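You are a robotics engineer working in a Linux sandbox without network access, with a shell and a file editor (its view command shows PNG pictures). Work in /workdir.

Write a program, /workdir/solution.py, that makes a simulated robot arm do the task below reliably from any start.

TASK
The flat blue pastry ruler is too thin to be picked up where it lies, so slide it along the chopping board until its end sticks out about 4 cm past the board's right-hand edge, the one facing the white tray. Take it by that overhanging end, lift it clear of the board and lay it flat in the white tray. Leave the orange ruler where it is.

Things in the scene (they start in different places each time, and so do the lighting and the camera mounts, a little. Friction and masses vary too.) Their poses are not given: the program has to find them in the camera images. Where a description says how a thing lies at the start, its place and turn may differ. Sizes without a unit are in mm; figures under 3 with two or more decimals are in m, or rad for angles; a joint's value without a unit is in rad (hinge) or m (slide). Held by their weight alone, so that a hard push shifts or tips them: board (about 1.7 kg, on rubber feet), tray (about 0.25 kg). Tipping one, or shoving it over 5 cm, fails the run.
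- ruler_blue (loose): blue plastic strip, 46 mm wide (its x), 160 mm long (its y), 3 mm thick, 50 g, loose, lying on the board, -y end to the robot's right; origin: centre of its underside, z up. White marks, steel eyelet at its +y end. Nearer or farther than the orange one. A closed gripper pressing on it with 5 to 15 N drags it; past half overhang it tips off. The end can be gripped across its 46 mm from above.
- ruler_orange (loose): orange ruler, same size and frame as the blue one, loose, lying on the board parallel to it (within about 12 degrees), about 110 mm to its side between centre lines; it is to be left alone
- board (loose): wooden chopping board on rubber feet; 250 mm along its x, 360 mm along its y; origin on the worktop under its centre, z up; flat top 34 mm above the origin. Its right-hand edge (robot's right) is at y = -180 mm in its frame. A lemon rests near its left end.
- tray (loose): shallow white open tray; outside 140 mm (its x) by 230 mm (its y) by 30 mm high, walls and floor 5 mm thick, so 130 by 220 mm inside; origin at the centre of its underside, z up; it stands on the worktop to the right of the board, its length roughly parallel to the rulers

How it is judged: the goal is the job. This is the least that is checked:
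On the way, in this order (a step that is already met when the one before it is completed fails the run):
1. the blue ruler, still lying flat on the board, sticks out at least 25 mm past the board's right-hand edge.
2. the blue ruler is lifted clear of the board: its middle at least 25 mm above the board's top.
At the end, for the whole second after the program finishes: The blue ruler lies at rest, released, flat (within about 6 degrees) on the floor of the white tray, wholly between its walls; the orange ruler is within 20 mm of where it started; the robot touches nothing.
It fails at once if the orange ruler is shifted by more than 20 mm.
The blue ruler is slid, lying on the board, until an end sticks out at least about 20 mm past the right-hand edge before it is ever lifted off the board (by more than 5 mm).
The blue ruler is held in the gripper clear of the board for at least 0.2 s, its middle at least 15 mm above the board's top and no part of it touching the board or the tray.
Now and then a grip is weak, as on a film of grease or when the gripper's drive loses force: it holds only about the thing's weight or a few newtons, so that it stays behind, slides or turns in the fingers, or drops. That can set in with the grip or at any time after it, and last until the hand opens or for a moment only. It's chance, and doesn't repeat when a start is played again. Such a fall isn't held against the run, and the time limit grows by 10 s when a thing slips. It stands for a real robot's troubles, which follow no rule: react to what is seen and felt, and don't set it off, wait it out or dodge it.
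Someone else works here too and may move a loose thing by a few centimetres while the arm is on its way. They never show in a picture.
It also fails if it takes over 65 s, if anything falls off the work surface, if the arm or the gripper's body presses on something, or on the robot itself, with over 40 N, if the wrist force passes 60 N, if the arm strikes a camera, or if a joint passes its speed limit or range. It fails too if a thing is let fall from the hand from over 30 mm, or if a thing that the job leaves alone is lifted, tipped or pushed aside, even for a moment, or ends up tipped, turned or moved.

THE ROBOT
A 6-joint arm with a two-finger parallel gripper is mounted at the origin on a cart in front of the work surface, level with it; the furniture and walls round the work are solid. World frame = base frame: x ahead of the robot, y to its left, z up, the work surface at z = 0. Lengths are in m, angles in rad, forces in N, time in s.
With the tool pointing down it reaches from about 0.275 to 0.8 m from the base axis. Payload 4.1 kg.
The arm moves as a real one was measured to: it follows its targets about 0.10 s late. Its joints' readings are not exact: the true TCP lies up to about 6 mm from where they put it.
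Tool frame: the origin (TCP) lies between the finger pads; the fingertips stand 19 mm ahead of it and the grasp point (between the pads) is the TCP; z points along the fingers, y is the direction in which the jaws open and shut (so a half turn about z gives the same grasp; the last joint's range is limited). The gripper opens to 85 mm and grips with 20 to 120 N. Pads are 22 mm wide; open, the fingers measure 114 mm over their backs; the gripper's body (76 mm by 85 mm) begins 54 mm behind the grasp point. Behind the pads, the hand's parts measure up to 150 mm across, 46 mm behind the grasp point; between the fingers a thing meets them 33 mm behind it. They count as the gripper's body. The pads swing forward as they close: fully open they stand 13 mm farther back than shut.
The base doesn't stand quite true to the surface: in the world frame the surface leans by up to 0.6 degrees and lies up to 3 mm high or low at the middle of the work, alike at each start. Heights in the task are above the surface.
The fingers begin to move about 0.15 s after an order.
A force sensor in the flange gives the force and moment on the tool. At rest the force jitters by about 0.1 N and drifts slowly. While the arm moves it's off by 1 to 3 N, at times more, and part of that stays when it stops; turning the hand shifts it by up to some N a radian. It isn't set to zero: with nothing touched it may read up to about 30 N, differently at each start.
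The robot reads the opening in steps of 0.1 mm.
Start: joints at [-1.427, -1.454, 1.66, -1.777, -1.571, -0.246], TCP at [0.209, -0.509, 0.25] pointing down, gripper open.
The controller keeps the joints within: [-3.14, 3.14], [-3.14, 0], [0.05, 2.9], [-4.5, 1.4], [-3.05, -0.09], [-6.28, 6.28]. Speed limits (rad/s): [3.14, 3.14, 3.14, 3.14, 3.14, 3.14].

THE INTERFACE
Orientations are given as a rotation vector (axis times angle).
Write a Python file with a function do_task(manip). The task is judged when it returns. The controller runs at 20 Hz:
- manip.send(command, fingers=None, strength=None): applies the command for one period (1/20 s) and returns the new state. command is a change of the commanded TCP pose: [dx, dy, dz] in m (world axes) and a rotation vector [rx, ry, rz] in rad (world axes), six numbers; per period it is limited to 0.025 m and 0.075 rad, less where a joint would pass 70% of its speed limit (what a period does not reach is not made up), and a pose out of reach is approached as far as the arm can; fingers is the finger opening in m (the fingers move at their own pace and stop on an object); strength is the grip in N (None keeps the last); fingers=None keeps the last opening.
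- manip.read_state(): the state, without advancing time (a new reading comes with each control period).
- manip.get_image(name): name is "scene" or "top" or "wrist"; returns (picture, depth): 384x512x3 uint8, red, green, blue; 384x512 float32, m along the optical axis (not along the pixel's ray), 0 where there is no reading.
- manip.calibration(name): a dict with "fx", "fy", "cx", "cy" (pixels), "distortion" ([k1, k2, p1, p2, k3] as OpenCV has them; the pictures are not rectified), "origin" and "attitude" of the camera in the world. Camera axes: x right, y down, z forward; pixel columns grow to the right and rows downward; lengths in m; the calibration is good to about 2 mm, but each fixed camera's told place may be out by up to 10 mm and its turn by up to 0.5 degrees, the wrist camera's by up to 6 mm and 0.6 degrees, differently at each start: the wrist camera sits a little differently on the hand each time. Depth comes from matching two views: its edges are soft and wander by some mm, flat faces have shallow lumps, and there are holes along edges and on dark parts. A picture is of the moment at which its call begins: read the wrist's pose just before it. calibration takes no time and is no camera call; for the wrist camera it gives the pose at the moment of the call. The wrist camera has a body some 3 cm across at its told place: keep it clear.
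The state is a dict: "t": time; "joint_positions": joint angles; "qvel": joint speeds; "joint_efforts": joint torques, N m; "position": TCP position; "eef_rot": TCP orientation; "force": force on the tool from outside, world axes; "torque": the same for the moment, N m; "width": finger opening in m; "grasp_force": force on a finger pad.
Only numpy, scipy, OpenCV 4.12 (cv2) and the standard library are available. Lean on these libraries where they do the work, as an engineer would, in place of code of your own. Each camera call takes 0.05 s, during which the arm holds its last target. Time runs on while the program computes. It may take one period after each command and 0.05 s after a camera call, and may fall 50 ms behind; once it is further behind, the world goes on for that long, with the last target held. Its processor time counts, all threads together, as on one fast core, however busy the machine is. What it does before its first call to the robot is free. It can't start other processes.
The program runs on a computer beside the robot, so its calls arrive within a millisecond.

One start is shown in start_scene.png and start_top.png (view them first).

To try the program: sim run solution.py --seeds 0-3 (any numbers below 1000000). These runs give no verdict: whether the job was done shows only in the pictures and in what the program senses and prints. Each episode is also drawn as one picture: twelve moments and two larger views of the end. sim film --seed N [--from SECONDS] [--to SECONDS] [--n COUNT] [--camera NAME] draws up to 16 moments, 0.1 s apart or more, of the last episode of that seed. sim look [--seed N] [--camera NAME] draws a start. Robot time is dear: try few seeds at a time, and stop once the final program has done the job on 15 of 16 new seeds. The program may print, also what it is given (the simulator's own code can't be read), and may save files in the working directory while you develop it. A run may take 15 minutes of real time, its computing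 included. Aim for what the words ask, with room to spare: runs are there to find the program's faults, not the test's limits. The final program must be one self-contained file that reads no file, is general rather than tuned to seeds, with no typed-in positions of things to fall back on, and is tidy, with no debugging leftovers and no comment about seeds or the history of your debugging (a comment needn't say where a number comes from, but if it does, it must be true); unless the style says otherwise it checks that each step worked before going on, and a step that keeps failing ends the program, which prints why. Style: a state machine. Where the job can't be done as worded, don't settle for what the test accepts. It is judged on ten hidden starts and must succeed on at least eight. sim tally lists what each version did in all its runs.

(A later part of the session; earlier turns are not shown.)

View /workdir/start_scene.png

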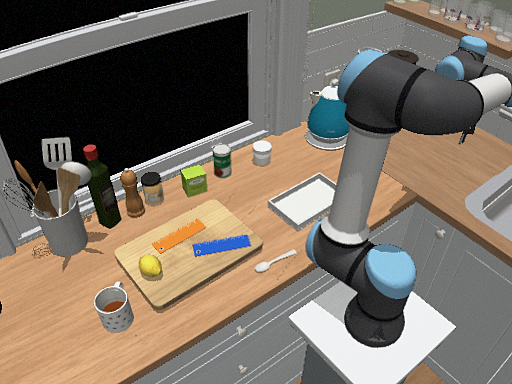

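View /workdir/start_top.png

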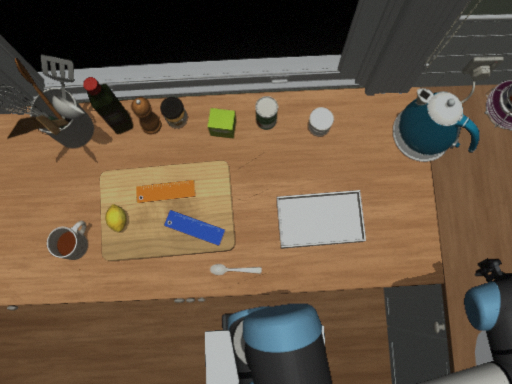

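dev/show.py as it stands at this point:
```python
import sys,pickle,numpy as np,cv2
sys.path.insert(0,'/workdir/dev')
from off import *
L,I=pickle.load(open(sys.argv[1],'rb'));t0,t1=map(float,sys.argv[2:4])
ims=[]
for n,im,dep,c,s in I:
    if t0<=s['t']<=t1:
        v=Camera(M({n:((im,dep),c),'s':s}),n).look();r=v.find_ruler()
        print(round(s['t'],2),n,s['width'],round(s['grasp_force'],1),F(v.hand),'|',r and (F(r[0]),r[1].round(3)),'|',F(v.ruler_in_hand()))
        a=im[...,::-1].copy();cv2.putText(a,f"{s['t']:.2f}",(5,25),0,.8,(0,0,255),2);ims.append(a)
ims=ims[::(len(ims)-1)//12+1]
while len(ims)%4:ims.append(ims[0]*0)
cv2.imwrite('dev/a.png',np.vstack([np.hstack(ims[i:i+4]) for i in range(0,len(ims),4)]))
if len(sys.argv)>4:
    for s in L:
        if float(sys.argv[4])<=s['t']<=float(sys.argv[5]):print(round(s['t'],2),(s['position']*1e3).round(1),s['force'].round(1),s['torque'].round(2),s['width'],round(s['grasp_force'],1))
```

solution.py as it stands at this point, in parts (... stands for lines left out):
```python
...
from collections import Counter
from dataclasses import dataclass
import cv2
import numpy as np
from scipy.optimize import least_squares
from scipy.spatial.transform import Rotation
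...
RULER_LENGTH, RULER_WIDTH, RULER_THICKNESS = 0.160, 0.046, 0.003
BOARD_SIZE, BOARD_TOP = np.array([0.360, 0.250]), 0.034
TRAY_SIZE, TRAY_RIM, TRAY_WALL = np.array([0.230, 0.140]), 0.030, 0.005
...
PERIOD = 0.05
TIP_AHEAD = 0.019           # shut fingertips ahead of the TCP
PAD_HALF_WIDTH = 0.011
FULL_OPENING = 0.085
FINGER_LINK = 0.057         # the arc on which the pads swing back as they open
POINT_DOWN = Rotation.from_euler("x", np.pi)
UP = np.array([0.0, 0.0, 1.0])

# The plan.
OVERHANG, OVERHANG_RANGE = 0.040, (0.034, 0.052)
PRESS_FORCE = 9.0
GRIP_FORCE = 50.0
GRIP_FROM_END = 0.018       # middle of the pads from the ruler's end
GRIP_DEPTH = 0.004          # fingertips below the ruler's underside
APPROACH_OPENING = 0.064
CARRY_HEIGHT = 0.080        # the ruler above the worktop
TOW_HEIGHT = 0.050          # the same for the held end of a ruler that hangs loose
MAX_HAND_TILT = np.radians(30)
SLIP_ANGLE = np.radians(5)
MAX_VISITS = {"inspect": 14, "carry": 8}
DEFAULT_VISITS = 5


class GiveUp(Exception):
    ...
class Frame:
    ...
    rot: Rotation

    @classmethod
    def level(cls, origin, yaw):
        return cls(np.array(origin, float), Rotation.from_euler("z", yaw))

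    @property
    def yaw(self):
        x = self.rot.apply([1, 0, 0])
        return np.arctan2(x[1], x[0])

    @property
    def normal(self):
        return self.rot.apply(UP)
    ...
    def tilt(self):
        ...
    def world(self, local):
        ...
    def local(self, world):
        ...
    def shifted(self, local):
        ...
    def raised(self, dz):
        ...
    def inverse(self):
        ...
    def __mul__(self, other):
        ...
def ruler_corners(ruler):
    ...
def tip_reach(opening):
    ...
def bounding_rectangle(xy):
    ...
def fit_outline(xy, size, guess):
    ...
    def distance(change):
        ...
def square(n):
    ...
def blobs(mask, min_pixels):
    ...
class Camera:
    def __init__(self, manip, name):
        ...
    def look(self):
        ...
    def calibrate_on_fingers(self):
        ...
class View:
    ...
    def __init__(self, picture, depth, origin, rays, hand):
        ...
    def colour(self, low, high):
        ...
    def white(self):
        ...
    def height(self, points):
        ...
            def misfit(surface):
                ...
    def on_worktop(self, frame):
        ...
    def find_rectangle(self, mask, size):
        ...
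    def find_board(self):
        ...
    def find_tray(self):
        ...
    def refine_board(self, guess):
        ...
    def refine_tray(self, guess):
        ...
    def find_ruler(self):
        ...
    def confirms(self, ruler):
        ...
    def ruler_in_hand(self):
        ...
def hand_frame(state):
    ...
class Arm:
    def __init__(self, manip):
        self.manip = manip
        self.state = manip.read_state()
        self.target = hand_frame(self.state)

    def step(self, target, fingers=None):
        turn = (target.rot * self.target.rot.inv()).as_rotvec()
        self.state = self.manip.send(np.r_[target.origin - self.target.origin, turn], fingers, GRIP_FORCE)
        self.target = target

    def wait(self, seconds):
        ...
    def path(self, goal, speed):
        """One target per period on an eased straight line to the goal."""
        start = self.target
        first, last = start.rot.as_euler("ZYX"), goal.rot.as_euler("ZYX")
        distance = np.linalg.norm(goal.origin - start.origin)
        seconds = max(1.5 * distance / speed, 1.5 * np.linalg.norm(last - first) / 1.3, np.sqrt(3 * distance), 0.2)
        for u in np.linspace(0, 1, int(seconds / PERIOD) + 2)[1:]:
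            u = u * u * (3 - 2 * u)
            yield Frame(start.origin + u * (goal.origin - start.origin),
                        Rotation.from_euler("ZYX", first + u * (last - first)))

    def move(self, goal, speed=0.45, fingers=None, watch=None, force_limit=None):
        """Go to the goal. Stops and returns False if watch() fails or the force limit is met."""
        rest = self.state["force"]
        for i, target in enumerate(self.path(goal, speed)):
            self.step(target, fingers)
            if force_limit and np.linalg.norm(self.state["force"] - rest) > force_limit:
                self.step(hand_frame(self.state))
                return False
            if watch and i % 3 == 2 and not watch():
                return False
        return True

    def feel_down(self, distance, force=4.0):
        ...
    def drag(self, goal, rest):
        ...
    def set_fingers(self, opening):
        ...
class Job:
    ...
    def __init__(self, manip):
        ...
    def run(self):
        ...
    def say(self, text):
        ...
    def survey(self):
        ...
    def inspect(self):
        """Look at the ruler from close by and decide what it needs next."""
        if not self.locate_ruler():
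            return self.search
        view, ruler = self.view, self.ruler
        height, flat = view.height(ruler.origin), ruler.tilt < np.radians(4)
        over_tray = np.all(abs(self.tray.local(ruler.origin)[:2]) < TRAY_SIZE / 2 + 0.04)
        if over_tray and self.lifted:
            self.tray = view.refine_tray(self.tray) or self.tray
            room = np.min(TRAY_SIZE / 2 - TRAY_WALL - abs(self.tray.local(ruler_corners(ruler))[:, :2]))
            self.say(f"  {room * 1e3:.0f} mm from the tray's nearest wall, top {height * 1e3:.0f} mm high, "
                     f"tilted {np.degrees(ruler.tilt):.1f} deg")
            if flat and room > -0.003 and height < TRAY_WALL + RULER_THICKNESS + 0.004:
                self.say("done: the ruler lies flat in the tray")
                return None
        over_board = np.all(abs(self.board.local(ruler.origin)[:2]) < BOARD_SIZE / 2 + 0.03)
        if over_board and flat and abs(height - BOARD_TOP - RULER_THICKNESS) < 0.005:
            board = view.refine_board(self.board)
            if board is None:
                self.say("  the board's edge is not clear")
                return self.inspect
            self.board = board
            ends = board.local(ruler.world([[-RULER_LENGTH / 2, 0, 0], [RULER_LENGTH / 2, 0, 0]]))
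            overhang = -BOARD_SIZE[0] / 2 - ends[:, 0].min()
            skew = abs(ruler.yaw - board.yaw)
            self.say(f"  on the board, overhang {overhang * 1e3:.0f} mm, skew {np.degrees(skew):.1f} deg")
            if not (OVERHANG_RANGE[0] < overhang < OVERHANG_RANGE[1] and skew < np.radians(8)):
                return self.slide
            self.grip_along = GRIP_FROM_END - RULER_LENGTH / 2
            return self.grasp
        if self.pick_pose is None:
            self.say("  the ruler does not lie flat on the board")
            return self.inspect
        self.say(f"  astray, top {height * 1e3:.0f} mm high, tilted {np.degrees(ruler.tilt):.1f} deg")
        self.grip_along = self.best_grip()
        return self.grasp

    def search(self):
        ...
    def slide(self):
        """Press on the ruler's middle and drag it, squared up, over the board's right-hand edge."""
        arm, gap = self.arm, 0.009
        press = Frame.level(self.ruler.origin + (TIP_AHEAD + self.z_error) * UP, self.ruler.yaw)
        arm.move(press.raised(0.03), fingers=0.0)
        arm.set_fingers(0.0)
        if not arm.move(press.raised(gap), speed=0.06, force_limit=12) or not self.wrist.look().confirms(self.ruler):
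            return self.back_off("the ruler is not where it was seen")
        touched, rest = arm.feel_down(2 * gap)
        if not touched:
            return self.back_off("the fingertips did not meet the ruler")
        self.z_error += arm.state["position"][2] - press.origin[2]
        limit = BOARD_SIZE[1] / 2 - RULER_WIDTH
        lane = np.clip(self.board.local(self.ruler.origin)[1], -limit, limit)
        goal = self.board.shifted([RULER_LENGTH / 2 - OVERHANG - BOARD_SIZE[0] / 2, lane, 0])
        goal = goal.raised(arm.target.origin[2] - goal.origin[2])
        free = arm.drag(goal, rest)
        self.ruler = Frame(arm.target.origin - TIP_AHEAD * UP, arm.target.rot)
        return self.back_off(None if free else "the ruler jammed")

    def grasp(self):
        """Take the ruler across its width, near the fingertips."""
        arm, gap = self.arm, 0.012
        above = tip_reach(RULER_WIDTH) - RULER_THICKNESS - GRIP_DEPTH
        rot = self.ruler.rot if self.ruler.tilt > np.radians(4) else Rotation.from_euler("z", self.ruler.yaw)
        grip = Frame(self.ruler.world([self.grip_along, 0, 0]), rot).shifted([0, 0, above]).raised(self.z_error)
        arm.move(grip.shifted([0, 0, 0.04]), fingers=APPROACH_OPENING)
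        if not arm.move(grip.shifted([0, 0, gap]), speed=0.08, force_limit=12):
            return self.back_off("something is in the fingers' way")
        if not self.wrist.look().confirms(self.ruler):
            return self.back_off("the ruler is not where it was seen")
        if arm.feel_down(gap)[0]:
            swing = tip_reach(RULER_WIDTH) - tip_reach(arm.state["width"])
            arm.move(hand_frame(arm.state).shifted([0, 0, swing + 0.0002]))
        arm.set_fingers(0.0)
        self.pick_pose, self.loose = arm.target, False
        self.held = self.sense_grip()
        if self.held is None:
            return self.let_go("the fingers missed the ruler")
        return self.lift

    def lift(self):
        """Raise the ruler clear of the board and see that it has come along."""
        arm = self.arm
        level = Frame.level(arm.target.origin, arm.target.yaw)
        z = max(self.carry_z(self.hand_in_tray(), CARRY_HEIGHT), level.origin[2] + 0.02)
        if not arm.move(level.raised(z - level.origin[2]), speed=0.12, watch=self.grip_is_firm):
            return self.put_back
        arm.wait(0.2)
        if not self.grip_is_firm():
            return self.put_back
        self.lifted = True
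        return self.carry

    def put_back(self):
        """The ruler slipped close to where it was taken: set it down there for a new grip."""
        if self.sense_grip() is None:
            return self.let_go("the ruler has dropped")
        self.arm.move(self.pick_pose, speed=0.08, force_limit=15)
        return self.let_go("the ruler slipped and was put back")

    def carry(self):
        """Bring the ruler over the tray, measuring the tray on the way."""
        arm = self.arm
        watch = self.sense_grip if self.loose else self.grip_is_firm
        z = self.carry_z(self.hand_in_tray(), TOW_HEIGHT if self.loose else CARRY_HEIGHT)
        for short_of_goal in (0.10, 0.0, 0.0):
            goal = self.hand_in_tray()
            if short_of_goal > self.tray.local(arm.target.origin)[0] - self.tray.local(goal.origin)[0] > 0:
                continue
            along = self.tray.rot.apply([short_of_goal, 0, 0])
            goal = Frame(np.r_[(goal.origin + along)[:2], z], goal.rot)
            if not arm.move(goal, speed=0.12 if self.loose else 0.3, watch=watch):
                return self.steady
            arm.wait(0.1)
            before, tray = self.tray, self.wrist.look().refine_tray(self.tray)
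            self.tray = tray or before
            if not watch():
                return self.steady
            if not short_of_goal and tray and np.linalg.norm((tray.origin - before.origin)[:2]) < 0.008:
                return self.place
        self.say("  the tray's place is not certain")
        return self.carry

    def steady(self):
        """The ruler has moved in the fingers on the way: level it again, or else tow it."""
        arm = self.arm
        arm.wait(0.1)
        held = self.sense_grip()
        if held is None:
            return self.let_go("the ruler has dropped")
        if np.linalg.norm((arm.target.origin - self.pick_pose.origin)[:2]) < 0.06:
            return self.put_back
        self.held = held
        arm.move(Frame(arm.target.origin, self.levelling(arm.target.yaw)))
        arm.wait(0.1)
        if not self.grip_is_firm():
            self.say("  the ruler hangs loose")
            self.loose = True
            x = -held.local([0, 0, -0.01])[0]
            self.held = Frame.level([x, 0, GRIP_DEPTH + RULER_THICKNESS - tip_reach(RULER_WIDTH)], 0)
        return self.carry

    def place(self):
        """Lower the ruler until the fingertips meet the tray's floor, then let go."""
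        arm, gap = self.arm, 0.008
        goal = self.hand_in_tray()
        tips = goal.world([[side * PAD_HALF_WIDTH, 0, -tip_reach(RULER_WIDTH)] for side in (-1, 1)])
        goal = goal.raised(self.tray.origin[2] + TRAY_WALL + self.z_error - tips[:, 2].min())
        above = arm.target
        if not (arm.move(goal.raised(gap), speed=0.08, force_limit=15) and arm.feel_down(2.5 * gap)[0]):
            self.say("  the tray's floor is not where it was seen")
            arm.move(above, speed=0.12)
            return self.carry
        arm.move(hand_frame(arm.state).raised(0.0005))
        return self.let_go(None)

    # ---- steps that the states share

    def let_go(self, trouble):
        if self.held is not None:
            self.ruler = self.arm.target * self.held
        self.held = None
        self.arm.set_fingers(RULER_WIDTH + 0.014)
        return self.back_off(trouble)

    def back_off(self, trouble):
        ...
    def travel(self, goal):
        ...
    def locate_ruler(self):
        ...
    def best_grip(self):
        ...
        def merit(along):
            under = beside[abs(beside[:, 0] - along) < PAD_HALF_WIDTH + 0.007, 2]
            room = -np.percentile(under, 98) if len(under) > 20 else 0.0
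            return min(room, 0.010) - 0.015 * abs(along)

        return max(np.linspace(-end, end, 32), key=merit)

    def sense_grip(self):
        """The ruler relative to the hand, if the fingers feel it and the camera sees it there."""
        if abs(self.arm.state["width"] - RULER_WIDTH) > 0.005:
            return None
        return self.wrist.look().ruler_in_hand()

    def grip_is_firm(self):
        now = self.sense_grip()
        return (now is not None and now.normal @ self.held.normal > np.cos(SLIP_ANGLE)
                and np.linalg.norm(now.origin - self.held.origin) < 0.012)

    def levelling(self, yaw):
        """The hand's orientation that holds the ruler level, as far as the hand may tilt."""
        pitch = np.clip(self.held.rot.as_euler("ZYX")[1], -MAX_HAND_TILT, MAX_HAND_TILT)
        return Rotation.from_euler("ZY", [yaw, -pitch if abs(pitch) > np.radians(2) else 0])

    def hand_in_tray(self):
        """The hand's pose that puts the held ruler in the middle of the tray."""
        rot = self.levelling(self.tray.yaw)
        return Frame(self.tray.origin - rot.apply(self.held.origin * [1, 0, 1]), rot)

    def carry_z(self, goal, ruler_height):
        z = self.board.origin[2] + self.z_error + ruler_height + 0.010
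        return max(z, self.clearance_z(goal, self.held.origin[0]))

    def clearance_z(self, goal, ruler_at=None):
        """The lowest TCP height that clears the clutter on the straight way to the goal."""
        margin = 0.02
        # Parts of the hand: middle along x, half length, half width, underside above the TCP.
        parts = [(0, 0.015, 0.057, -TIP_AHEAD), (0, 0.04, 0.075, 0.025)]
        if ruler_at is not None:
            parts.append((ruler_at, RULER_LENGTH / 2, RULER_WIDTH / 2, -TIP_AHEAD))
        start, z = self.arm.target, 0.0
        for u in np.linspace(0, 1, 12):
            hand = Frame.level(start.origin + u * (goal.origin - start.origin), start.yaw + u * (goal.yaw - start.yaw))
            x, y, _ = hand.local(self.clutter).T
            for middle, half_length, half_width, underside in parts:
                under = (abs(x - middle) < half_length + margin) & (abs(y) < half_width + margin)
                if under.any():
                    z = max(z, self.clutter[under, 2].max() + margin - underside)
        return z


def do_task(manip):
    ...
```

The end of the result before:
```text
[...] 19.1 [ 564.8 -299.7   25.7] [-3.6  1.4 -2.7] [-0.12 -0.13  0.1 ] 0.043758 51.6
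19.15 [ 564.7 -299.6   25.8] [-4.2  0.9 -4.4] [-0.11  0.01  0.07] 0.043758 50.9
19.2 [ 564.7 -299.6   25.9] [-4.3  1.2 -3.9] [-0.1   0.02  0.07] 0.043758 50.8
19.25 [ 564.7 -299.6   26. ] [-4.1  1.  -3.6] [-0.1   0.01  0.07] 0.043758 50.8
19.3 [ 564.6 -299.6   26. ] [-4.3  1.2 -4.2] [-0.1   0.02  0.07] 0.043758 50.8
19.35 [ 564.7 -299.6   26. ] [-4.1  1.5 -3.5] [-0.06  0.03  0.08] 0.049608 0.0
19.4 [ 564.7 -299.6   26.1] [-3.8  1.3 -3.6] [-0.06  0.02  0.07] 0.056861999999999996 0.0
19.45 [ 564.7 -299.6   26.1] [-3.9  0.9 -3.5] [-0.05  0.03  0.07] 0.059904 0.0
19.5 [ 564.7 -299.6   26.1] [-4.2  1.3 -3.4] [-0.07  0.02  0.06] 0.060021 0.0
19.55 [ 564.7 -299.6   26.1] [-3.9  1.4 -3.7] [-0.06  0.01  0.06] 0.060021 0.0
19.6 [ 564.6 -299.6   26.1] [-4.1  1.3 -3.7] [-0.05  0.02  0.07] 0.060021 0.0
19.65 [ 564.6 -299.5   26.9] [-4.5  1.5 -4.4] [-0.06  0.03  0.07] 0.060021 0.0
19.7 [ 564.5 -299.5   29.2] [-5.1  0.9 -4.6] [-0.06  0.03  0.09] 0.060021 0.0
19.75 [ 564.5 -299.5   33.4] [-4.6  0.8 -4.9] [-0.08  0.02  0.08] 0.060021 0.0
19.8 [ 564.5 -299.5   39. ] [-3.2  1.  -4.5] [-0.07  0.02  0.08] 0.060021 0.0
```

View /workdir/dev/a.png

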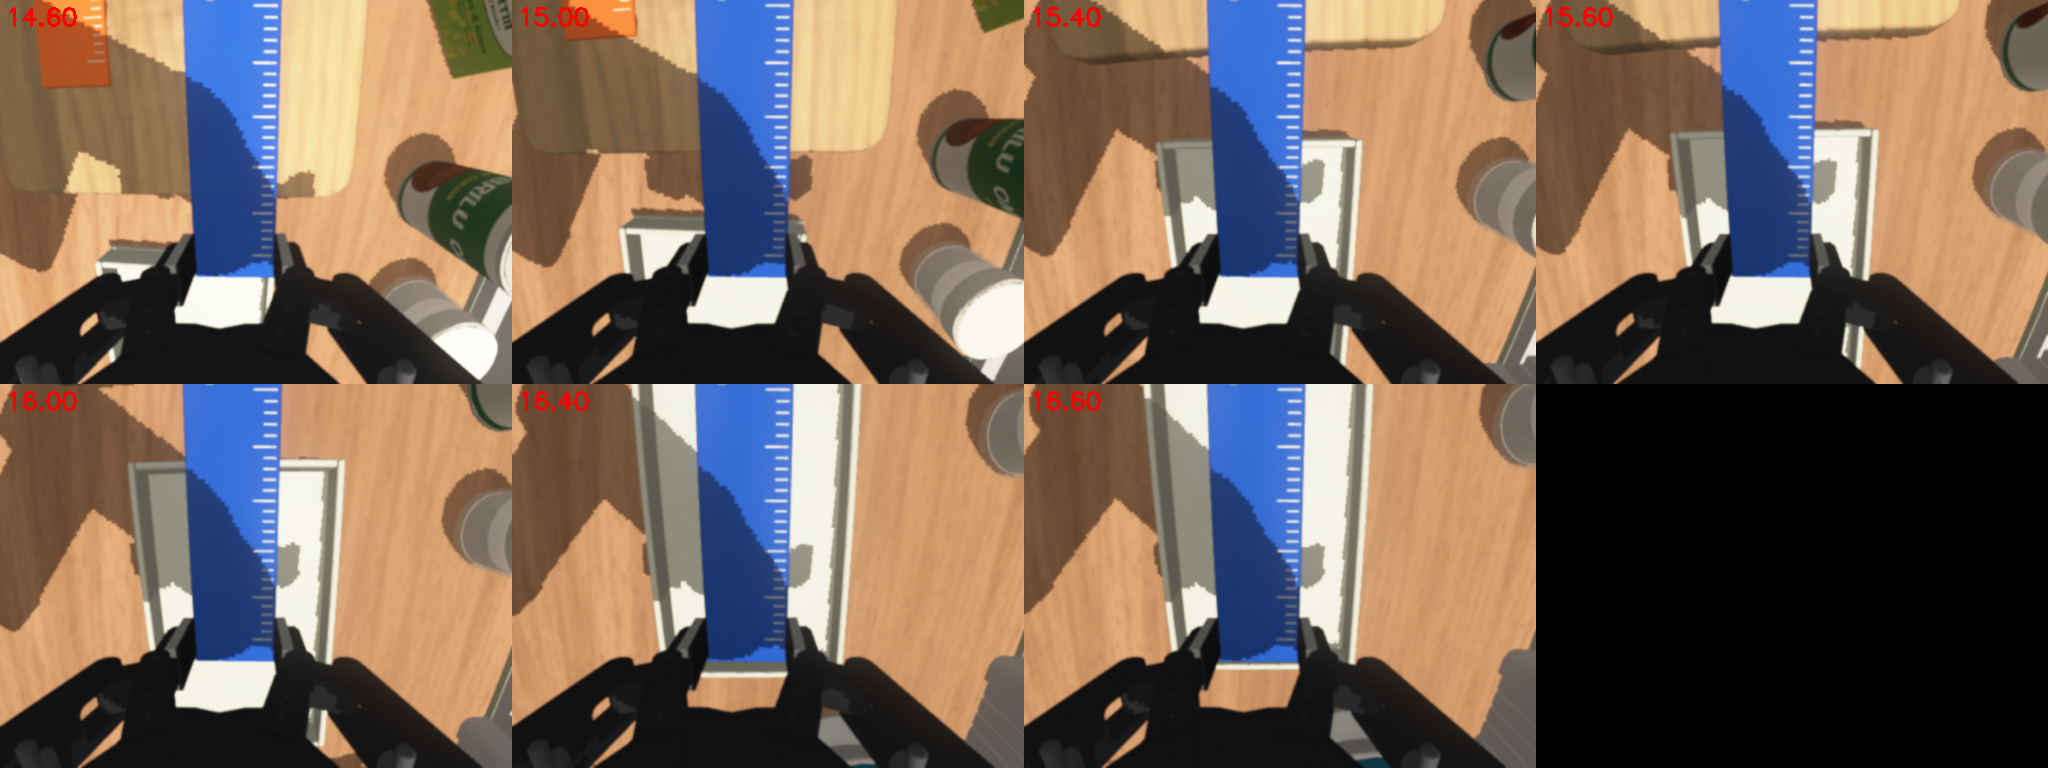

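```bash
cd /workdir; cat > dev/edit1.py <<'E'
s=open('solution.py').read()
def rep(a,b):
    global s
    assert s.count(a)==1,(s.count(a),a)
    s=s.replace(a,b)
def between(a,b,new):
    global s
    i=s.index(a);j=s.index(b,i);s=s[:i]+new+s[j:]
rep('''GRIP_DEPTH = 0.004  ''','''GRIP_DEPTH = 0.005  ''')
rep('''CARRY_HEIGHT = 0.080 ''','''CARRY_HEIGHT = 0.075 ''')
rep('''MAX_HAND_TILT =''','''MAX_SKEW = np.radians(14)   # between ruler and board, for both pads to clear the edge
MAX_HAND_TILT =''')
rep('''        x = self.rot.apply([1, 0, 0])
        return np.arctan2(x[1], x[0])
''','''        return self.angles[0]
''')
rep('''    @property
    def yaw(self):''','''    @property
    def angles(self):
        """Yaw, pitch and roll; yaw wraps at the robot's right, where the hand never faces."""
        yaw, pitch, roll = self.rot.as_euler("ZYX")
        return np.array([(yaw + np.pi / 2) % (2 * np.pi) - np.pi / 2, pitch, roll])

    @property
    def yaw(self):''')
rep('''first, last = start.rot.as_euler("ZYX"), goal.rot.as_euler("ZYX")''','''first, last = start.angles, goal.angles''')
rep('''self.held.rot.as_euler("ZYX")[1]''','''self.held.angles[1]''')
rep('''        self.state = manip.read_state()
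        self.target = hand_frame(self.state)
''','''        self.target = hand_frame(self.state)

    @property
    def state(self):
        return self.manip.read_state()
''')
rep('''self.state = self.manip.send(''','''self.manip.send(''')
rep('''"""Go to the goal. Stops and returns False if watch() fails or the force limit is met."""''',
'''"""Go to the goal. Stops and returns False if watch(period) fails or the force limit is met."""''')
rep('''if watch and i % 3 == 2 and not watch():''','''if watch and not watch(i):''')
rep('''            if not (OVERHANG_RANGE[0] < overhang < OVERHANG_RANGE[1] and skew < np.radians(8)):
                return self.slide
            self.grip_along = GRIP_FROM_END - RULER_LENGTH / 2
''','''            if skew > MAX_SKEW and (self.pick_pose or overhang > 0):
                return self.square_up
            if not OVERHANG_RANGE[0] < overhang < OVERHANG_RANGE[1]:
                return self.slide
            free = overhang - RULER_WIDTH * np.sin(skew)
            self.grip_along = np.clip(free / 2, PAD_HALF_WIDTH, GRIP_FROM_END) - RULER_LENGTH / 2
''')
between('''        limit = BOARD_SIZE[1]''','''        free = arm.drag''','''        goal = self.overhanging()
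        goal = goal.raised(arm.target.origin[2] - goal.origin[2])
''')
between('''    def grasp(self):''','''    def carry(self):''','''    def square_up(self):
        """Turn a ruler that lies too askew to drag: pinch its edges and slide it round."""
        arm = self.arm
        trouble = self.pinch(0.0)
        if trouble:
            return self.let_go(trouble)
        goal = self.overhanging()
        arm.move(goal.raised(arm.target.origin[2] + 0.001 - goal.origin[2]), speed=0.06, force_limit=15)
        arm.wait(0.2)
        return self.let_go(None)

    def grasp(self):
        """Take the ruler across its width."""
        trouble = self.pinch(self.grip_along)
        if trouble:
            return self.let_go(trouble)
        self.pick_pose, self.loose = self.arm.target, False
        return self.lift

    def lift(self):
        """Raise the ruler clear of the board and see that it has come along."""
        arm = self.arm
        z = max(self.carry_z(CARRY_HEIGHT), arm.target.origin[2] + 0.02)
        if not arm.move(Frame.level([*arm.target.origin[:2], z], arm.target.yaw), speed=0.12, watch=self.grip_is_firm):
            return self.put_back
        arm.wait(0.2)
        if not self.grip_is_firm():
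            return self.put_back
        self.lifted = True
        return self.carry

    def put_back(self):
        """The grip gave way close to where the ruler was taken: set it down there for a new one."""
        if self.feels_ruler():
            self.arm.move(self.pick_pose, speed=0.08, watch=self.feels_ruler, force_limit=12)
        if not self.feels_ruler():
            return self.lost
        return self.let_go("the grip gave way; the ruler is put back")

    def lost(self):
        """The ruler has left the grip. Should it still hang by its flat sides, set it down first."""
        arm = self.arm
        arm.step(hand_frame(arm.state))
        arm.set_fingers(0.0)
        if arm.state["grasp_force"] > 5:
            arm.feel_down(arm.target.origin[2] - self.board.origin[2] - TIP_AHEAD)
            return self.let_go("the ruler turned over in the fingers")
        self.ruler, self.held = arm.target * self.held, None
        return self.back_off("the ruler has dropped")

''')
rep('''watch = self.sense_grip if self.loose''','''watch = self.feels_ruler if self.loose''')
rep('''z = self.carry_z(self.hand_in_tray(), TOW''','''z = self.carry_z(TOW''')
between('''        arm.wait(0.1)
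        held = self.sense_grip()''','''        return self.carry

    def place''','''        arm.wait(0.1)
        if not self.feels_ruler():
            return self.lost
        if np.linalg.norm((arm.target.origin - self.pick_pose.origin)[:2]) < 0.04:
            return self.put_back
        self.held = self.wrist.look().ruler_in_hand() or self.held
        arm.move(Frame(arm.target.origin, self.levelling(arm.target.yaw)), watch=self.feels_ruler)
        if not self.grip_is_firm():
            self.say("  the ruler hangs loose")
            self.loose = True
            along = -self.held.local([0, 0, -0.01])[0]
            self.held = Frame.level([along, 0, GRIP_DEPTH + RULER_THICKNESS - tip_reach(RULER_WIDTH)], 0)
''')
rep('''        if not (arm.move(goal.raised(gap), speed=0.08, force_limit=15) and arm.feel_down(2.5 * gap)[0]):
''','''        lowered = arm.move(goal.raised(gap), speed=0.08, watch=self.feels_ruler, force_limit=15)
        if not self.feels_ruler():
            return self.lost
        if not (lowered and arm.feel_down(2.5 * gap)[0]):
''')
rep('''    def let_go(self, trouble):
        if self.held is not None:
''','''    def overhanging(self):
        """Where the ruler is to lie: in its own lane, square to the board, its end over the edge."""
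        limit = BOARD_SIZE[1] / 2 - RULER_WIDTH
        lane = np.clip(self.board.local(self.ruler.origin)[1], -limit, limit)
        return self.board.shifted([RULER_LENGTH / 2 - OVERHANG - BOARD_SIZE[0] / 2, lane, 0])

    def pinch(self, along):
        """Shut the fingertips on the ruler's edges. Returns what went wrong, if anything did."""
        arm, gap = self.arm, 0.014
        above = tip_reach(RULER_WIDTH) - RULER_THICKNESS - GRIP_DEPTH
        rot = self.ruler.rot if self.ruler.tilt > np.radians(4) else Rotation.from_euler("z", self.ruler.yaw)
        grip = Frame(self.ruler.world([along, 0, 0]), rot).shifted([0, 0, above]).raised(self.z_error)
        arm.move(grip.shifted([0, 0, 0.04]), fingers=APPROACH_OPENING)
        if not arm.move(grip.shifted([0, 0, gap]), speed=0.08, force_limit=12):
            return "something is in the fingers' way"
        if not self.wrist.look().confirms(self.ruler):
            return "the ruler is not where it was seen"
        # With the fingers nearly at the ruler's width, the pads swing forward only a little more.
        arm.step(arm.target, RULER_WIDTH + 0.010)
        if arm.feel_down(gap)[0]:
            swing = tip_reach(RULER_WIDTH - 0.002) - tip_reach(arm.state["width"])
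            arm.move(hand_frame(arm.state).shifted([0, 0, swing + 0.0002]))
        arm.set_fingers(0.0)
        self.held = self.wrist.look().ruler_in_hand() if self.feels_ruler() else None
        return None if self.held else "the fingers missed the ruler"

    def let_go(self, trouble):
        if self.held:
''')
between('''    def sense_grip(self):''','''    def levelling''','''    def feels_ruler(self, period=0):
        return abs(self.arm.state["width"] - RULER_WIDTH) < 0.005

    def grip_is_firm(self, period=0):
        """Feel the grip, and every third period also see that the ruler has not moved in it."""
        if not self.feels_ruler() or self.arm.state["grasp_force"] < GRIP_FORCE / 2:
            return False
        if period % 3:
            return True
        now = self.wrist.look().ruler_in_hand()
        return (now is not None and now.normal @ self.held.normal > np.cos(SLIP_ANGLE)
                and np.linalg.norm(now.origin - self.held.origin) < 0.012)

''')
rep('''    def carry_z(self, goal, ruler_height):
        z = self.board.origin[2] + self.z_error + ruler_height + 0.010
        return max(z, self.clearance_z(goal, self.held.origin[0]))''','''    def carry_z(self, ruler_height):
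        z = self.board.origin[2] + self.z_error + ruler_height + 0.012
        return max(z, self.clearance_z(self.hand_in_tray()))''')
rep('''def clearance_z(self, goal, ruler_at=None):''','''def clearance_z(self, goal):''')
rep('''        parts = [(0, 0.015, 0.057, -TIP_AHEAD), (0, 0.04, 0.075, 0.025)]
        if ruler_at is not None:
            parts.append((ruler_at, RULER''','''        opening = RULER_WIDTH if self.held else FULL_OPENING
        parts = [(0, 0.015, opening / 2 + 0.015, -TIP_AHEAD), (0, 0.04, 0.075, 0.025)]
        if self.held:
            parts.append((self.held.origin[0], RULER''')
open('solution.py','w').write(s)
E
python3 dev/edit1.py
cat > dev/inj.py <<'E'

_n=[0,None]
def HOOK(w,c,f,st):
    j=JOB
    if j.pick_pose is not None and j.held is not None and _n[0]==0 and j.lifted:
        p=w.read_state()['position']
        y=j.tray.local(p)[0]; y0=j.tray.local(j.pick_pose.origin)[0]
        if (y0-y)/(y0+.062)>FRAC: _n[0]=1;print('INJECT at tray-x',round(y,3),'pick',round(y0,3))
    if 0<_n[0]<HOLD: _n[0]+=1; f=WID
    elif _n[0]==HOLD: _n[0]+=1; f=0.0 if f is None and j.held is not None else f
    return c,f,st
E
mk(){ (cat solution.py dev/tail.py dev/inj.py; echo "FRAC,WID,HOLD=$2") > dev/$1.py; }
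mk i1 .35,.052,6; mk i2 .6,.052,6
sim run dev/i1.py --seeds 2-3;  sim run dev/i2.py --seeds 4-5
```

```text
seed 2: ran (30.95 s)
  peaks (forces smoothed over 0.04 s; joint_speed as a share of its limit): {'wrist_N': 14.83, 'joint_speed': 0.37}; upsets: ['tray was moved 19 mm at 16.4 s']
  printed:
      0.0 s  survey
      0.1 s  inspect
      3.9 s    on the board, overhang -78 mm, skew 10.8 deg
      3.9 s  slide
     10.7 s  inspect
     11.4 s    on the board, overhang 42 mm, skew 5.2 deg
     11.4 s  grasp
     15.2 s  lift
     16.0 s  carry
    INJECT at tray-x 0.102 pick 0.192
     17.0 s  steady
     17.1 s  lost
     17.8 s    the ruler has dropped
     18.1 s  inspect
     18.8 s    -101 mm from the tray's nearest wall, top 27 mm high, tilted 18.4 deg
     18.8 s    astray, top 27 mm high, tilted 18.4 deg
     18.8 s  grasp
     22.6 s  lift
     23.8 s  carry
     25.4 s  place
     28.8 s  inspect
     29.6 s    29 mm from the tray's nearest wall, top 8 mm high, tilted 1.3 deg
     29.6 s  done: the ruler lies flat in the tray
    mount [-0.0057 -0.0006  0.    ] zerr 0.0012
    /workdir/dev/rec_17560174.pkl
seed 3: ran (32.2 s, 0.05 s of it while the program computed)
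  peaks (forces smoothed over 0.04 s; joint_speed as a share of its limit): {'wrist_N': 13.38, 'joint_speed': 0.25}; upsets: ['tray was moved 25 mm at 1.2 s']
  printed:
      0.0 s  survey
      0.1 s  inspect
      3.7 s    on the board, overhang -94 mm, skew 6.7 deg
      3.7 s  slide
     11.0 s  inspect
     12.0 s    on the board, overhang 38 mm, skew 0.6 deg
     12.0 s  grasp
     15.7 s  lift
     16.9 s  carry
    INJECT at tray-x 0.143 pick 0.259
     18.1 s  steady
     18.1 s  lost
     18.8 s    the ruler has dropped
     19.2 s  inspect
     19.8 s    astray, top 23 mm high, tilted 15.6 deg
     19.8 s  grasp
     23.6 s  lift
     24.8 s  carry
     26.6 s  place
     30.0 s  inspect
     30.9 s    29 mm from the tray's nearest wall, top 8 mm high, tilted 1.4 deg
     30.9 s  done: the ruler lies flat in the tray
    mount [-0.0007 -0.0002  0.    ] zerr -0.002
    /workdir/dev/rec_17560324.pkl
seed 2 drawn, picture: /workdir/pics/film_12_2.png
seed 3 drawn, picture: /workdir/pics/film_12_3.png
2 run
seed 4: ran (34.25 s)
  peaks (forces smoothed over 0.04 s; joint_speed as a share of its limit): {'wrist_N': 15.77, 'joint_speed': 0.22}
  printed:
      0.0 s  survey
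      0.1 s  inspect
      3.4 s    on the board, overhang -36 mm, skew 1.3 deg
      3.4 s  slide
      8.6 s  inspect
      9.3 s    on the board, overhang 38 mm, skew 0.0 deg
      9.3 s  grasp
     13.0 s  lift
     13.2 s  put_back
     13.8 s    the grip gave way; the ruler is put back
     14.2 s  inspect
     14.9 s    on the board, overhang 38 mm, skew 0.1 deg
     14.9 s  grasp
     18.6 s  lift
     19.5 s  carry
    INJECT at tray-x 0.055 pick 0.247
     21.2 s  steady
     21.4 s  lost
     22.0 s    the ruler has dropped
     22.4 s  inspect
     23.1 s    -66 mm from the tray's nearest wall, top 29 mm high, tilted 13.9 deg
     23.1 s    astray, top 29 mm high, tilted 13.9 deg
     23.1 s  grasp
     26.8 s  lift
     27.9 s  carry
     28.8 s  place
     32.1 s  inspect
     33.0 s    30 mm from the tray's nearest wall, top 8 mm high, tilted 1.4 deg
     33.0 s  done: the ruler lies flat in the tray
    mount [ 0.0002 -0.0002  0.    ] zerr 0.0038
    /workdir/dev/rec_17652362.pkl
seed 5: ran (28.45 s)
  peaks (forces smoothed over 0.04 s; joint_speed as a share of its limit): {'wrist_N': 19.16, 'joint_speed': 0.32}
  printed:
      0.0 s  survey
      0.1 s  inspect
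      3.2 s    on the board, overhang -26 mm, skew 11.0 deg
      3.2 s  slide
      8.1 s  inspect
      8.8 s    on the board, overhang 39 mm, skew 5.5 deg
      8.8 s  grasp
     12.5 s  lift
     13.4 s  carry
    INJECT at tray-x 0.067 pick 0.296
     15.4 s  steady
     15.5 s  lost
     16.1 s    the ruler has dropped
     16.6 s  inspect
     17.2 s    -65 mm from the tray's nearest wall, top 30 mm high, tilted 14.1 deg
     17.2 s    astray, top 30 mm high, tilted 14.1 deg
     17.2 s  grasp
     20.9 s  lift
     22.0 s  carry
     22.9 s  place
     26.3 s  inspect
     27.1 s    30 mm from the tray's nearest wall, top 8 mm high, tilted 1.3 deg
     27.1 s  done: the ruler lies flat in the tray
    mount [ 0.0026 -0.0011  0.    ] zerr 0.0044
    /workdir/dev/rec_17638232.pkl
seed 4 drawn, picture: /workdir/pics/film_14_4.png
seed 5 drawn, picture: /workdir/pics/film_14_5.png
2 run
```

```bash
cd /workdir; python3 dev/show.py dev/rec_17652362.pkl 9 28 12.6 14 | cut -c1-190; sim tally
```

View /workdir/pics/film_12_3.png

```text
9.25 wrist 0.078975 0.0 ([588.6, -61.4, 160.0], 83.8, 0.0) | (([593.2, -20.7, 33.6], 83.5, 1.4), array([0.156, 0.043])) | None
10.3 wrist 0.063999 0.0 ([586.0, -82.4, 63.5], 83.5, 0.0) | (([593.0, -25.5, 32.9], 83.8, 1.4), array([0.145, 0.044])) | ([65.0, -0.5, -30.8], 0.2, 1.5)
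12.95 wrist 0.043875 50.3 ([586.1, -82.5, 47.2], 83.5, 0.0) | (([592.4, -28.9, 33.1], 83.0, 0.9), array([0.138, 0.045])) | ([65.0, -0.3, -14.2], -0.5, 0.9)
13.05 wrist 0.044109 42.9 ([586.1, -82.5, 47.2], 83.5, 0.0) | (([591.8, -28.5, 33.1], 83.8, 1.0), array([0.138, 0.046])) | ([65.4, 0.5, -14.2], 0.3, 1.0)
14.9 wrist 0.084942 0.0 ([588.7, -57.8, 160.1], 83.1, 0.0) | (([592.7, -20.1, 33.6], 83.7, 1.4), array([0.156, 0.044])) | None
15.95 wrist 0.063999 0.0 ([585.6, -81.8, 63.7], 83.7, 0.0) | (([592.2, -25.0, 32.9], 83.7, 1.3), array([0.145, 0.044])) | ([64.8, -0.3, -30.9], 0.0, 1.3)
18.6 wrist 0.043875 50.3 ([585.7, -81.9, 47.3], 83.7, 0.0) | (([591.7, -28.2, 33.1], 83.4, 0.8), array([0.138, 0.045])) | ([65.0, -0.0, -14.4], -0.3, 0.8)
18.7 wrist 0.043875 50.4 ([585.7, -81.9, 47.4], 83.7, 0.0) | (([591.6, -28.2, 33.1], 83.4, 1.0), array([0.138, 0.045])) | ([64.9, -0.0, -14.4], -0.3, 1.0)
18.9 wrist 0.043758 50.8 ([585.4, -81.8, 53.3], 83.7, 0.1) | (([591.3, -27.6, 38.1], 83.5, 1.7), array([0.139, 0.045])) | ([65.1, 0.1, -15.5], -0.2, 1.8)
19.1 wrist 0.043758 50.8 ([585.5, -81.8, 69.5], 83.7, 0.0) | (([591.3, -27.6, 54.3], 83.6, 1.7), array([0.139, 0.045])) | ([65.1, 0.3, -15.5], -0.1, 1.7)
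19.45 wrist 0.043758 50.8 ([585.7, -81.9, 83.0], 83.7, 0.0) | (([591.7, -27.8, 67.8], 83.4, 1.7), array([0.139, 0.045])) | ([65.0, -0.0, -15.5], -0.3, 1.7)
19.55 wrist 0.043758 50.8 ([585.6, -81.9, 83.0], 83.7, 0.0) | (([591.3, -27.7, 67.7], 83.6, 1.7), array([0.139, 0.045])) | ([65.1, 0.3, -15.5], -0.0, 1.7)
19.75 wrist 0.043758 50.8 ([582.6, -87.3, 82.9], 84.0, 0.0) | (([588.4, -33.2, 67.7], 83.6, 1.8), array([0.139, 0.045])) | ([65.0, -0.1, -15.5], -0.3, 1.8)
19.95 wrist 0.043758 50.9 ([572.5, -106.1, 82.9], 84.8, 0.0) | (([577.4, -51.8, 67.8], 84.6, 1.7), array([0.139, 0.045])) | ([65.1, 0.0, -15.5], -0.2, 1.7)
20.15 wrist 0.043758 50.9 ([556.8, -135.2, 83.0], 86.1, 0.0) | (([560.6, -80.9, 67.8], 85.8, 1.7), array([0.139, 0.045])) | ([65.0, -0.1, -15.5], -0.3, 1.7)
20.35 wrist 0.043758 50.9 ([537.7, -170.7, 83.0], 87.8, 0.0) | (([539.8, -116.5, 67.8], 87.5, 1.8), array([0.139, 0.045])) | ([64.6, 0.0, -15.5], -0.3, 1.8)
20.55 wrist 0.043758 50.9 ([517.3, -208.4, 83.0], 89.5, 0.0) | (([517.9, -153.9, 67.8], 89.3, 1.7), array([0.139, 0.045])) | ([65.1, -0.1, -15.5], -0.1, 1.7)
20.75 wrist 0.043758 50.9 ([497.8, -244.4, 83.0], 91.1, 0.0) | (([496.7, -189.9, 67.8], 91.0, 1.7), array([0.139, 0.045])) | ([65.1, 0.0, -15.5], -0.1, 1.7)
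20.95 wrist 0.043758 50.9 ([481.5, -274.5, 83.0], 92.5, 0.0) | (([479.1, -220.0, 67.7], 92.4, 1.7), array([0.139, 0.045])) | ([65.1, 0.0, -15.5], -0.1, 1.7)
21.15 wrist 0.043758 50.9 ([470.4, -294.7, 82.9], 93.4, 0.0) | (([467.2, -240.3, 67.8], 93.3, 1.8), array([0.139, 0.045])) | ([65.1, 0.1, -15.5], -0.1, 1.8)
23.0 wrist 0.065286 0.0 ([464.8, -277.0, 160.1], 93.4, 0.0) | (([461.3, -243.1, 27.4], 92.8, 13.9), array([0.155, 0.044])) | None
24.1 wrist 0.063999 0.0 ([461.9, -255.0, 53.8], 92.8, 13.9) | (([461.8, -234.3, 28.4], 93.0, 13.9), array([0.142, 0.044])) | ([4.7, -1.3, -29.6], 0.2, 0.0)
26.75 wrist 0.043875 50.1 ([461.7, -251.3, 38.0], 92.8, 13.9) | (([460.0, -228.0, 29.8], 93.5, 13.9), array([0.129, 0.046])) | ([5.0, 0.3, -13.6], 0.7, 0.3)
26.85 wrist 0.043875 50.3 ([461.7, -251.3, 38.1], 92.8, 13.9) | (([460.0, -228.0, 29.9], 93.5, 13.9), array([0.129, 0.046])) | ([5.0, 0.3, -13.6], 0.7, 0.3)
27.05 wrist 0.043758 50.8 ([461.4, -251.2, 42.4], 92.7, 12.4) | (([459.8, -228.1, 33.6], 93.4, 12.4), array([0.129, 0.046])) | ([5.1, 0.3, -13.6], 0.7, 0.3)
27.25 wrist 0.043758 50.8 ([461.5, -251.3, 56.4], 92.8, 8.1) | (([459.9, -229.2, 45.8], 93.4, 8.0), array([0.129, 0.046])) | ([5.1, 0.3, -13.6], 0.7, 0.3)
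27.45 wrist 0.043758 50.8 ([461.5, -251.2, 72.4], 92.8, 3.2) | (([460.0, -230.1, 59.9], 93.5, 3.2), array([0.129, 0.046])) | ([5.0, 0.3, -13.6], 0.7, 0.3)
27.8 wrist 0.043758 50.8 ([461.6, -251.1, 83.0], 92.8, 0.0) | (([460.2, -230.7, 69.3], 93.5, 0.3), array([0.129, 0.046])) | ([5.1, 0.2, -13.7], 0.7, 0.3)
27.9 wrist 0.043758 50.8 ([461.6, -251.3, 83.0], 92.8, 0.0) | (([460.1, -230.6, 69.3], 93.5, 0.4), array([0.129, 0.046])) | ([5.0, 0.3, -13.6], 0.7, 0.4)
12.6 [586.  -82.4  47. ] [-2.5  2.4 -3.1] [ 0.11  0.09 -0.02] 0.056042999999999996 0.0
12.65 [586.  -82.4  47. ] [-2.4  2.6 -2.8] [ 0.1   0.08 -0.02] 0.056042999999999996 0.0
12.7 [586.  -82.4  47. ] [-2.8  2.3 -2.6] [ 0.1   0.08 -0.02] 0.056042999999999996 0.0
12.75 [586.  -82.5  47. ] [-2.7  2.4 -2.8] [ 0.09  0.07 -0.01] 0.050076 0.0
12.8 [586.1 -82.5  47.1] [-3.5  2.   0.1] [ 0.19  0.34 -0.01] 0.043991999999999996 52.5
12.85 [586.1 -82.5  47.2] [-4.1  2.4  0.6] [0.23 0.46 0.  ] 0.043875 50.3
12.9 [586.1 -82.5  47.2] [-3.9  2.5  0.3] [0.23 0.44 0.  ] 0.043875 50.3
12.95 [586.1 -82.5  47.2] [-4.1  2.4  0.1] [0.22 0.42 0.01] 0.043875 50.3
13.05 [586.1 -82.5  47.2] [-2.7  2.3 -2.9] [ 0.08  0.04 -0.01] 0.044109 42.9
13.15 [586.  -82.4  48.2] [-2.5  2.2 -4. ] [ 0.09  0.03 -0.02] 0.045864 1.9
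13.2 [585.9 -82.4  49.6] [-2.4  2.8 -2.7] [ 0.1   0.1  -0.02] 0.045981 1.4
13.25 [586.1 -82.5  50.6] [-2.5  2.3 -2.4] [ 0.1   0.1  -0.02] 0.045981 1.3
13.3 [586.1 -82.5  50.5] [-2.4  2.3 -2.2] [ 0.09  0.04 -0.  ] 0.045981 1.4
13.35 [586.1 -82.5  49.5] [-3.1  2.4 -2.5] [ 0.11  0.05 -0.01] 0.045981 1.4
13.4 [586.1 -82.5  48.4] [-2.8  2.1 -3.1] [ 0.08  0.03 -0.02] 0.045981 1.4
13.45 [586.  -82.4  47.6] [-2.3  2.2 -3.1] [ 0.09  0.03 -0.03] 0.045981 1.5
13.5 [586.  -82.5  47.2] [-2.8  2.1 -3.5] [ 0.08  0.04 -0.01] 0.045981 1.5
13.55 [586.  -82.4  47. ] [-2.7  2.  -3.3] [ 0.09  0.07 -0.03] 0.045981 1.4
13.6 [586.  -82.4  47. ] [-2.9  2.3 -2.9] [ 0.09  0.09 -0.02] 0.051713999999999996 0.0
13.65 [586.  -82.5  47. ] [-2.6  2.1 -3.1] [ 0.09  0.08 -0.01] 0.058851 0.0
13.7 [586.  -82.5  47. ] [-2.9  2.3 -3.3] [ 0.1   0.09 -0.02] 0.059904 0.0
13.75 [586.  -82.5  47. ] [-2.6  2.  -3.3] [ 0.09  0.08 -0.02] 0.060021 0.0
13.8 [586.  -82.5  47. ] [-2.6  2.4 -3. ] [ 0.09  0.08 -0.02] 0.060021 0.0
13.85 [586.  -82.4  47.1] [-2.7  2.3 -3.6] [ 0.09  0.08 -0.02] 0.060021 0.0
13.9 [585.9 -82.4  47.8] [-2.6  2.6 -4.1] [ 0.09  0.07 -0.01] 0.060021 0.0
13.95 [585.8 -82.4  50.2] [-2.9  2.1 -4.6] [ 0.1   0.09 -0.02] 0.060021 0.0
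14.0 [585.8 -82.4  54.4] [-2.5  2.7 -3.4] [ 0.09  0.05 -0.01] 0.060021 0.0
version 1, dev/probe.py: 6 runs, on seeds 0-5; peak wrist force 0 N, highest fall 0 mm, largest shift of a thing to be left alone 0 mm
version 2, dev/exp.py: 1 runs, on seeds 0; peak wrist force 14 N, highest fall 0 mm, largest shift of a thing to be left alone 0 mm
version 3, dev/rec.py: 3 runs, on seeds 0-2; peak wrist force 15 N, highest fall 2 mm, largest shift of a thing to be left alone 0 mm
version 4, dev/i1.py: 2 runs, on seeds 2-3; peak wrist force 15 N, highest fall 39 mm, largest shift of a thing to be left alone 0 mm
version 5, dev/i2.py: 2 runs, on seeds 4-5; peak wrist force 19 N, highest fall 20 mm, largest shift of a thing to be left alone 0 mm
The program as it stands hasn't run.
```

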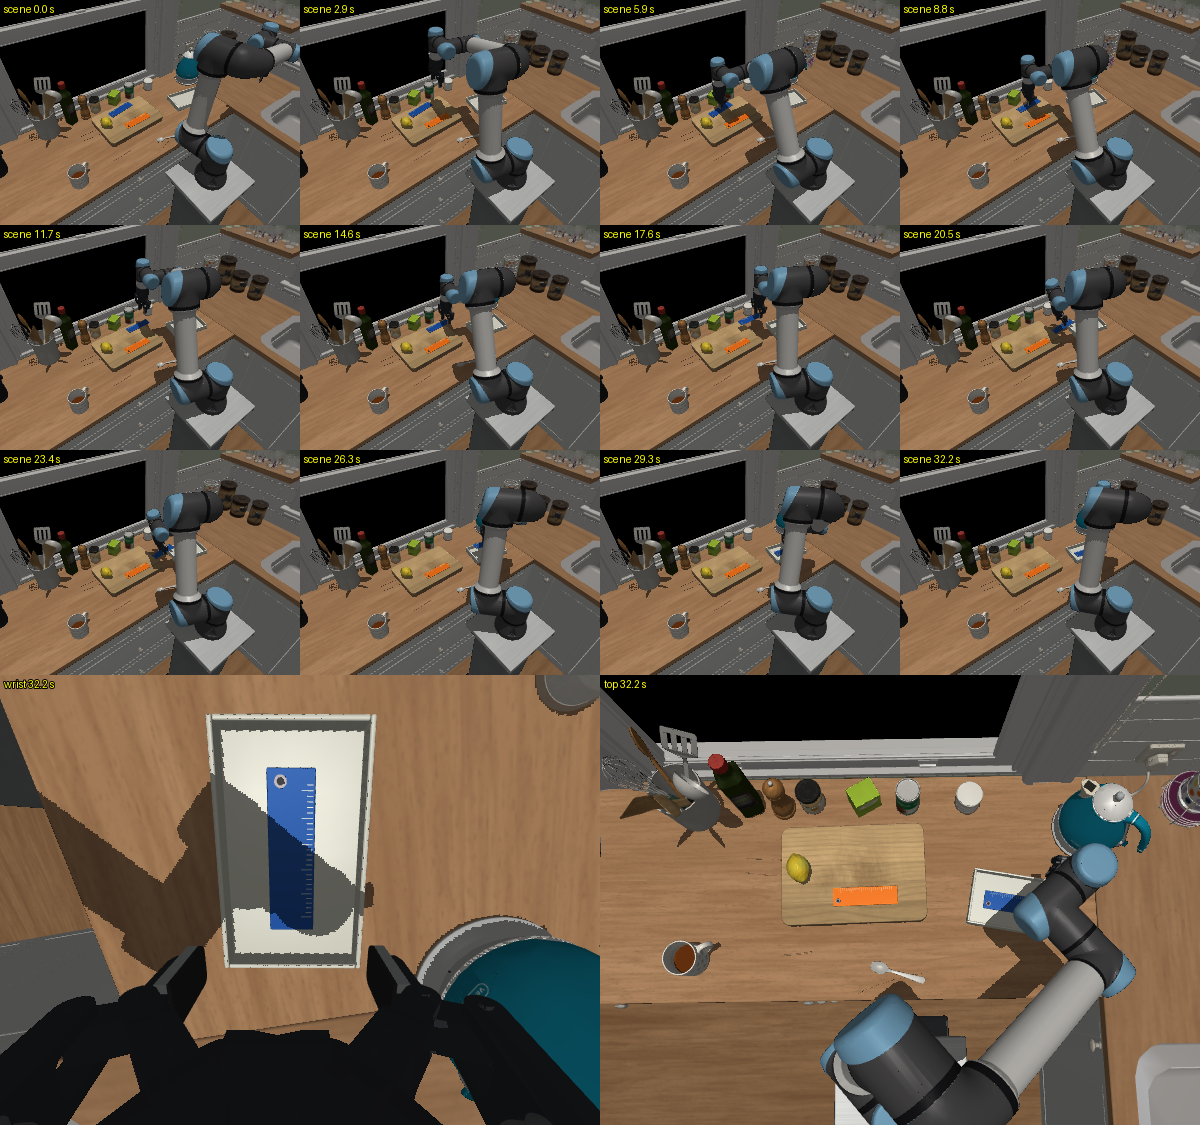

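```bash
cd /workdir; mk(){ (cat solution.py dev/tail.py dev/inj.py; echo "FRAC,WID,HOLD=$2") > dev/$1.py; }
mk i1 .41,.052,6
cat > dev/inj2.py <<'E'

def HOOK(w,c,f,st):
    j=JOB
    if j.pick_pose is not None and j.held is not None and _n[0]==0 and j.lifted:
        p=w.read_state()['position']
        y=j.tray.local(p)[0]; y0=j.tray.local(j.pick_pose.origin)[0]
        if (y0-y)/(y0+.062)>FRAC: _n[0]=1;print('INJECT',w.read_state()['t'])
    if 0<_n[0]<HOLD:
        _n[0]+=1
        if f is not None and f>.05: _n[0]=10**6
        else: f=WID
    elif _n[0]==HOLD: _n[0]+=1; f=0.0 if f is None and j.held is not None else f
    return c,f,st
E
mk i2 .25,.0458,1000; cat dev/inj2.py >> dev/i2.py
(cat solution.py dev/tail.py; cat <<'E'
_o=Job.overhanging;_g=Job.grasp;_k=[0]
def grasp(self):
    if _k[0]==0:
        _k[0]=1;Job.overhanging=lambda s:_o(s)*Frame.level([0.01,0,0],-0.8)
        r=self.square_up();Job.overhanging=_o;return r
    return _g(self)
Job.grasp=grasp
E
) > dev/i3.py
sim run dev/i1.py --seeds 5;  sim run dev/i2.py --seeds 3; sim run dev/i3.py --seeds 2
```

```text
seed 5: ran (29.0 s)
  peaks (forces smoothed over 0.04 s; joint_speed as a share of its limit): {'wrist_N': 19.16, 'joint_speed': 0.32}
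  printed:
      0.0 s  survey
      0.1 s  inspect
      3.2 s    on the board, overhang -26 mm, skew 11.0 deg
      3.2 s  slide
      8.1 s  inspect
      8.8 s    on the board, overhang 39 mm, skew 5.5 deg
      8.8 s  grasp
     12.5 s  lift
     13.4 s  carry
    INJECT at tray-x 0.132 pick 0.296
     15.0 s  steady
     15.1 s  lost
     15.8 s    the ruler has dropped
     16.1 s  inspect
     16.8 s    -114 mm from the tray's nearest wall, top 24 mm high, tilted 16.6 deg
     16.8 s    astray, top 24 mm high, tilted 16.6 deg
     16.8 s  grasp
     20.6 s  lift
     21.8 s  carry
     23.5 s  place
     26.9 s  inspect
     27.7 s    29 mm from the tray's nearest wall, top 8 mm high, tilted 1.3 deg
     27.7 s  done: the ruler lies flat in the tray
    mount [ 0.0026 -0.0011  0.    ] zerr 0.0044
    /workdir/dev/rec_17782612.pkl
seed 5 drawn, picture: /workdir/pics/film_15_5.png
1 run
seed 3: ran (25.8 s)
  peaks (forces smoothed over 0.04 s; joint_speed as a share of its limit): {'wrist_N': 13.38, 'joint_speed': 0.22}; upsets: ['tray was moved 25 mm at 1.2 s']
  printed:
      0.0 s  survey
      0.1 s  inspect
      3.7 s    on the board, overhang -94 mm, skew 6.7 deg
      3.7 s  slide
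     11.0 s  inspect
     12.0 s    on the board, overhang 38 mm, skew 0.6 deg
     12.0 s  grasp
     15.7 s  lift
     16.9 s  carry
    INJECT 17.7
     17.9 s  steady
     18.3 s    the ruler hangs loose
     18.3 s  carry
     20.9 s  place
     23.6 s  inspect
     24.5 s    30 mm from the tray's nearest wall, top 8 mm high, tilted 1.4 deg
     24.5 s  done: the ruler lies flat in the tray
    mount [-0.0007 -0.0002  0.    ] zerr -0.002
    /workdir/dev/rec_17842192.pkl
seed 3 drawn, picture: /workdir/pics/film_16_3.png
1 run
seed 2: ran (36.25 s)
  peaks (forces smoothed over 0.04 s; joint_speed as a share of its limit): {'wrist_N': 14.83, 'joint_speed': 0.4}; upsets: ['tray was moved 19 mm at 28.8 s']
  printed:
      0.0 s  survey
      0.1 s  inspect
      3.9 s    on the board, overhang -78 mm, skew 10.8 deg
      3.9 s  slide
     10.7 s  inspect
     11.4 s    on the board, overhang 42 mm, skew 5.2 deg
     11.4 s  grasp
     16.9 s  inspect
     17.6 s    on the board, overhang 7 mm, skew 45.4 deg
     17.6 s  square_up
     23.1 s  inspect
     23.8 s    on the board, overhang 41 mm, skew 0.0 deg
     23.8 s  grasp
     27.5 s  lift
     28.4 s  carry
     30.9 s  place
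     34.1 s  inspect
     35.0 s    29 mm from the tray's nearest wall, top 8 mm high, tilted 1.2 deg
     35.0 s  done: the ruler lies flat in the tray
    mount [-0.0057 -0.0006  0.    ] zerr 0.0012
    /workdir/dev/rec_17926991.pkl
seed 2 drawn, picture: /workdir/pics/film_17_2.png
1 run
```

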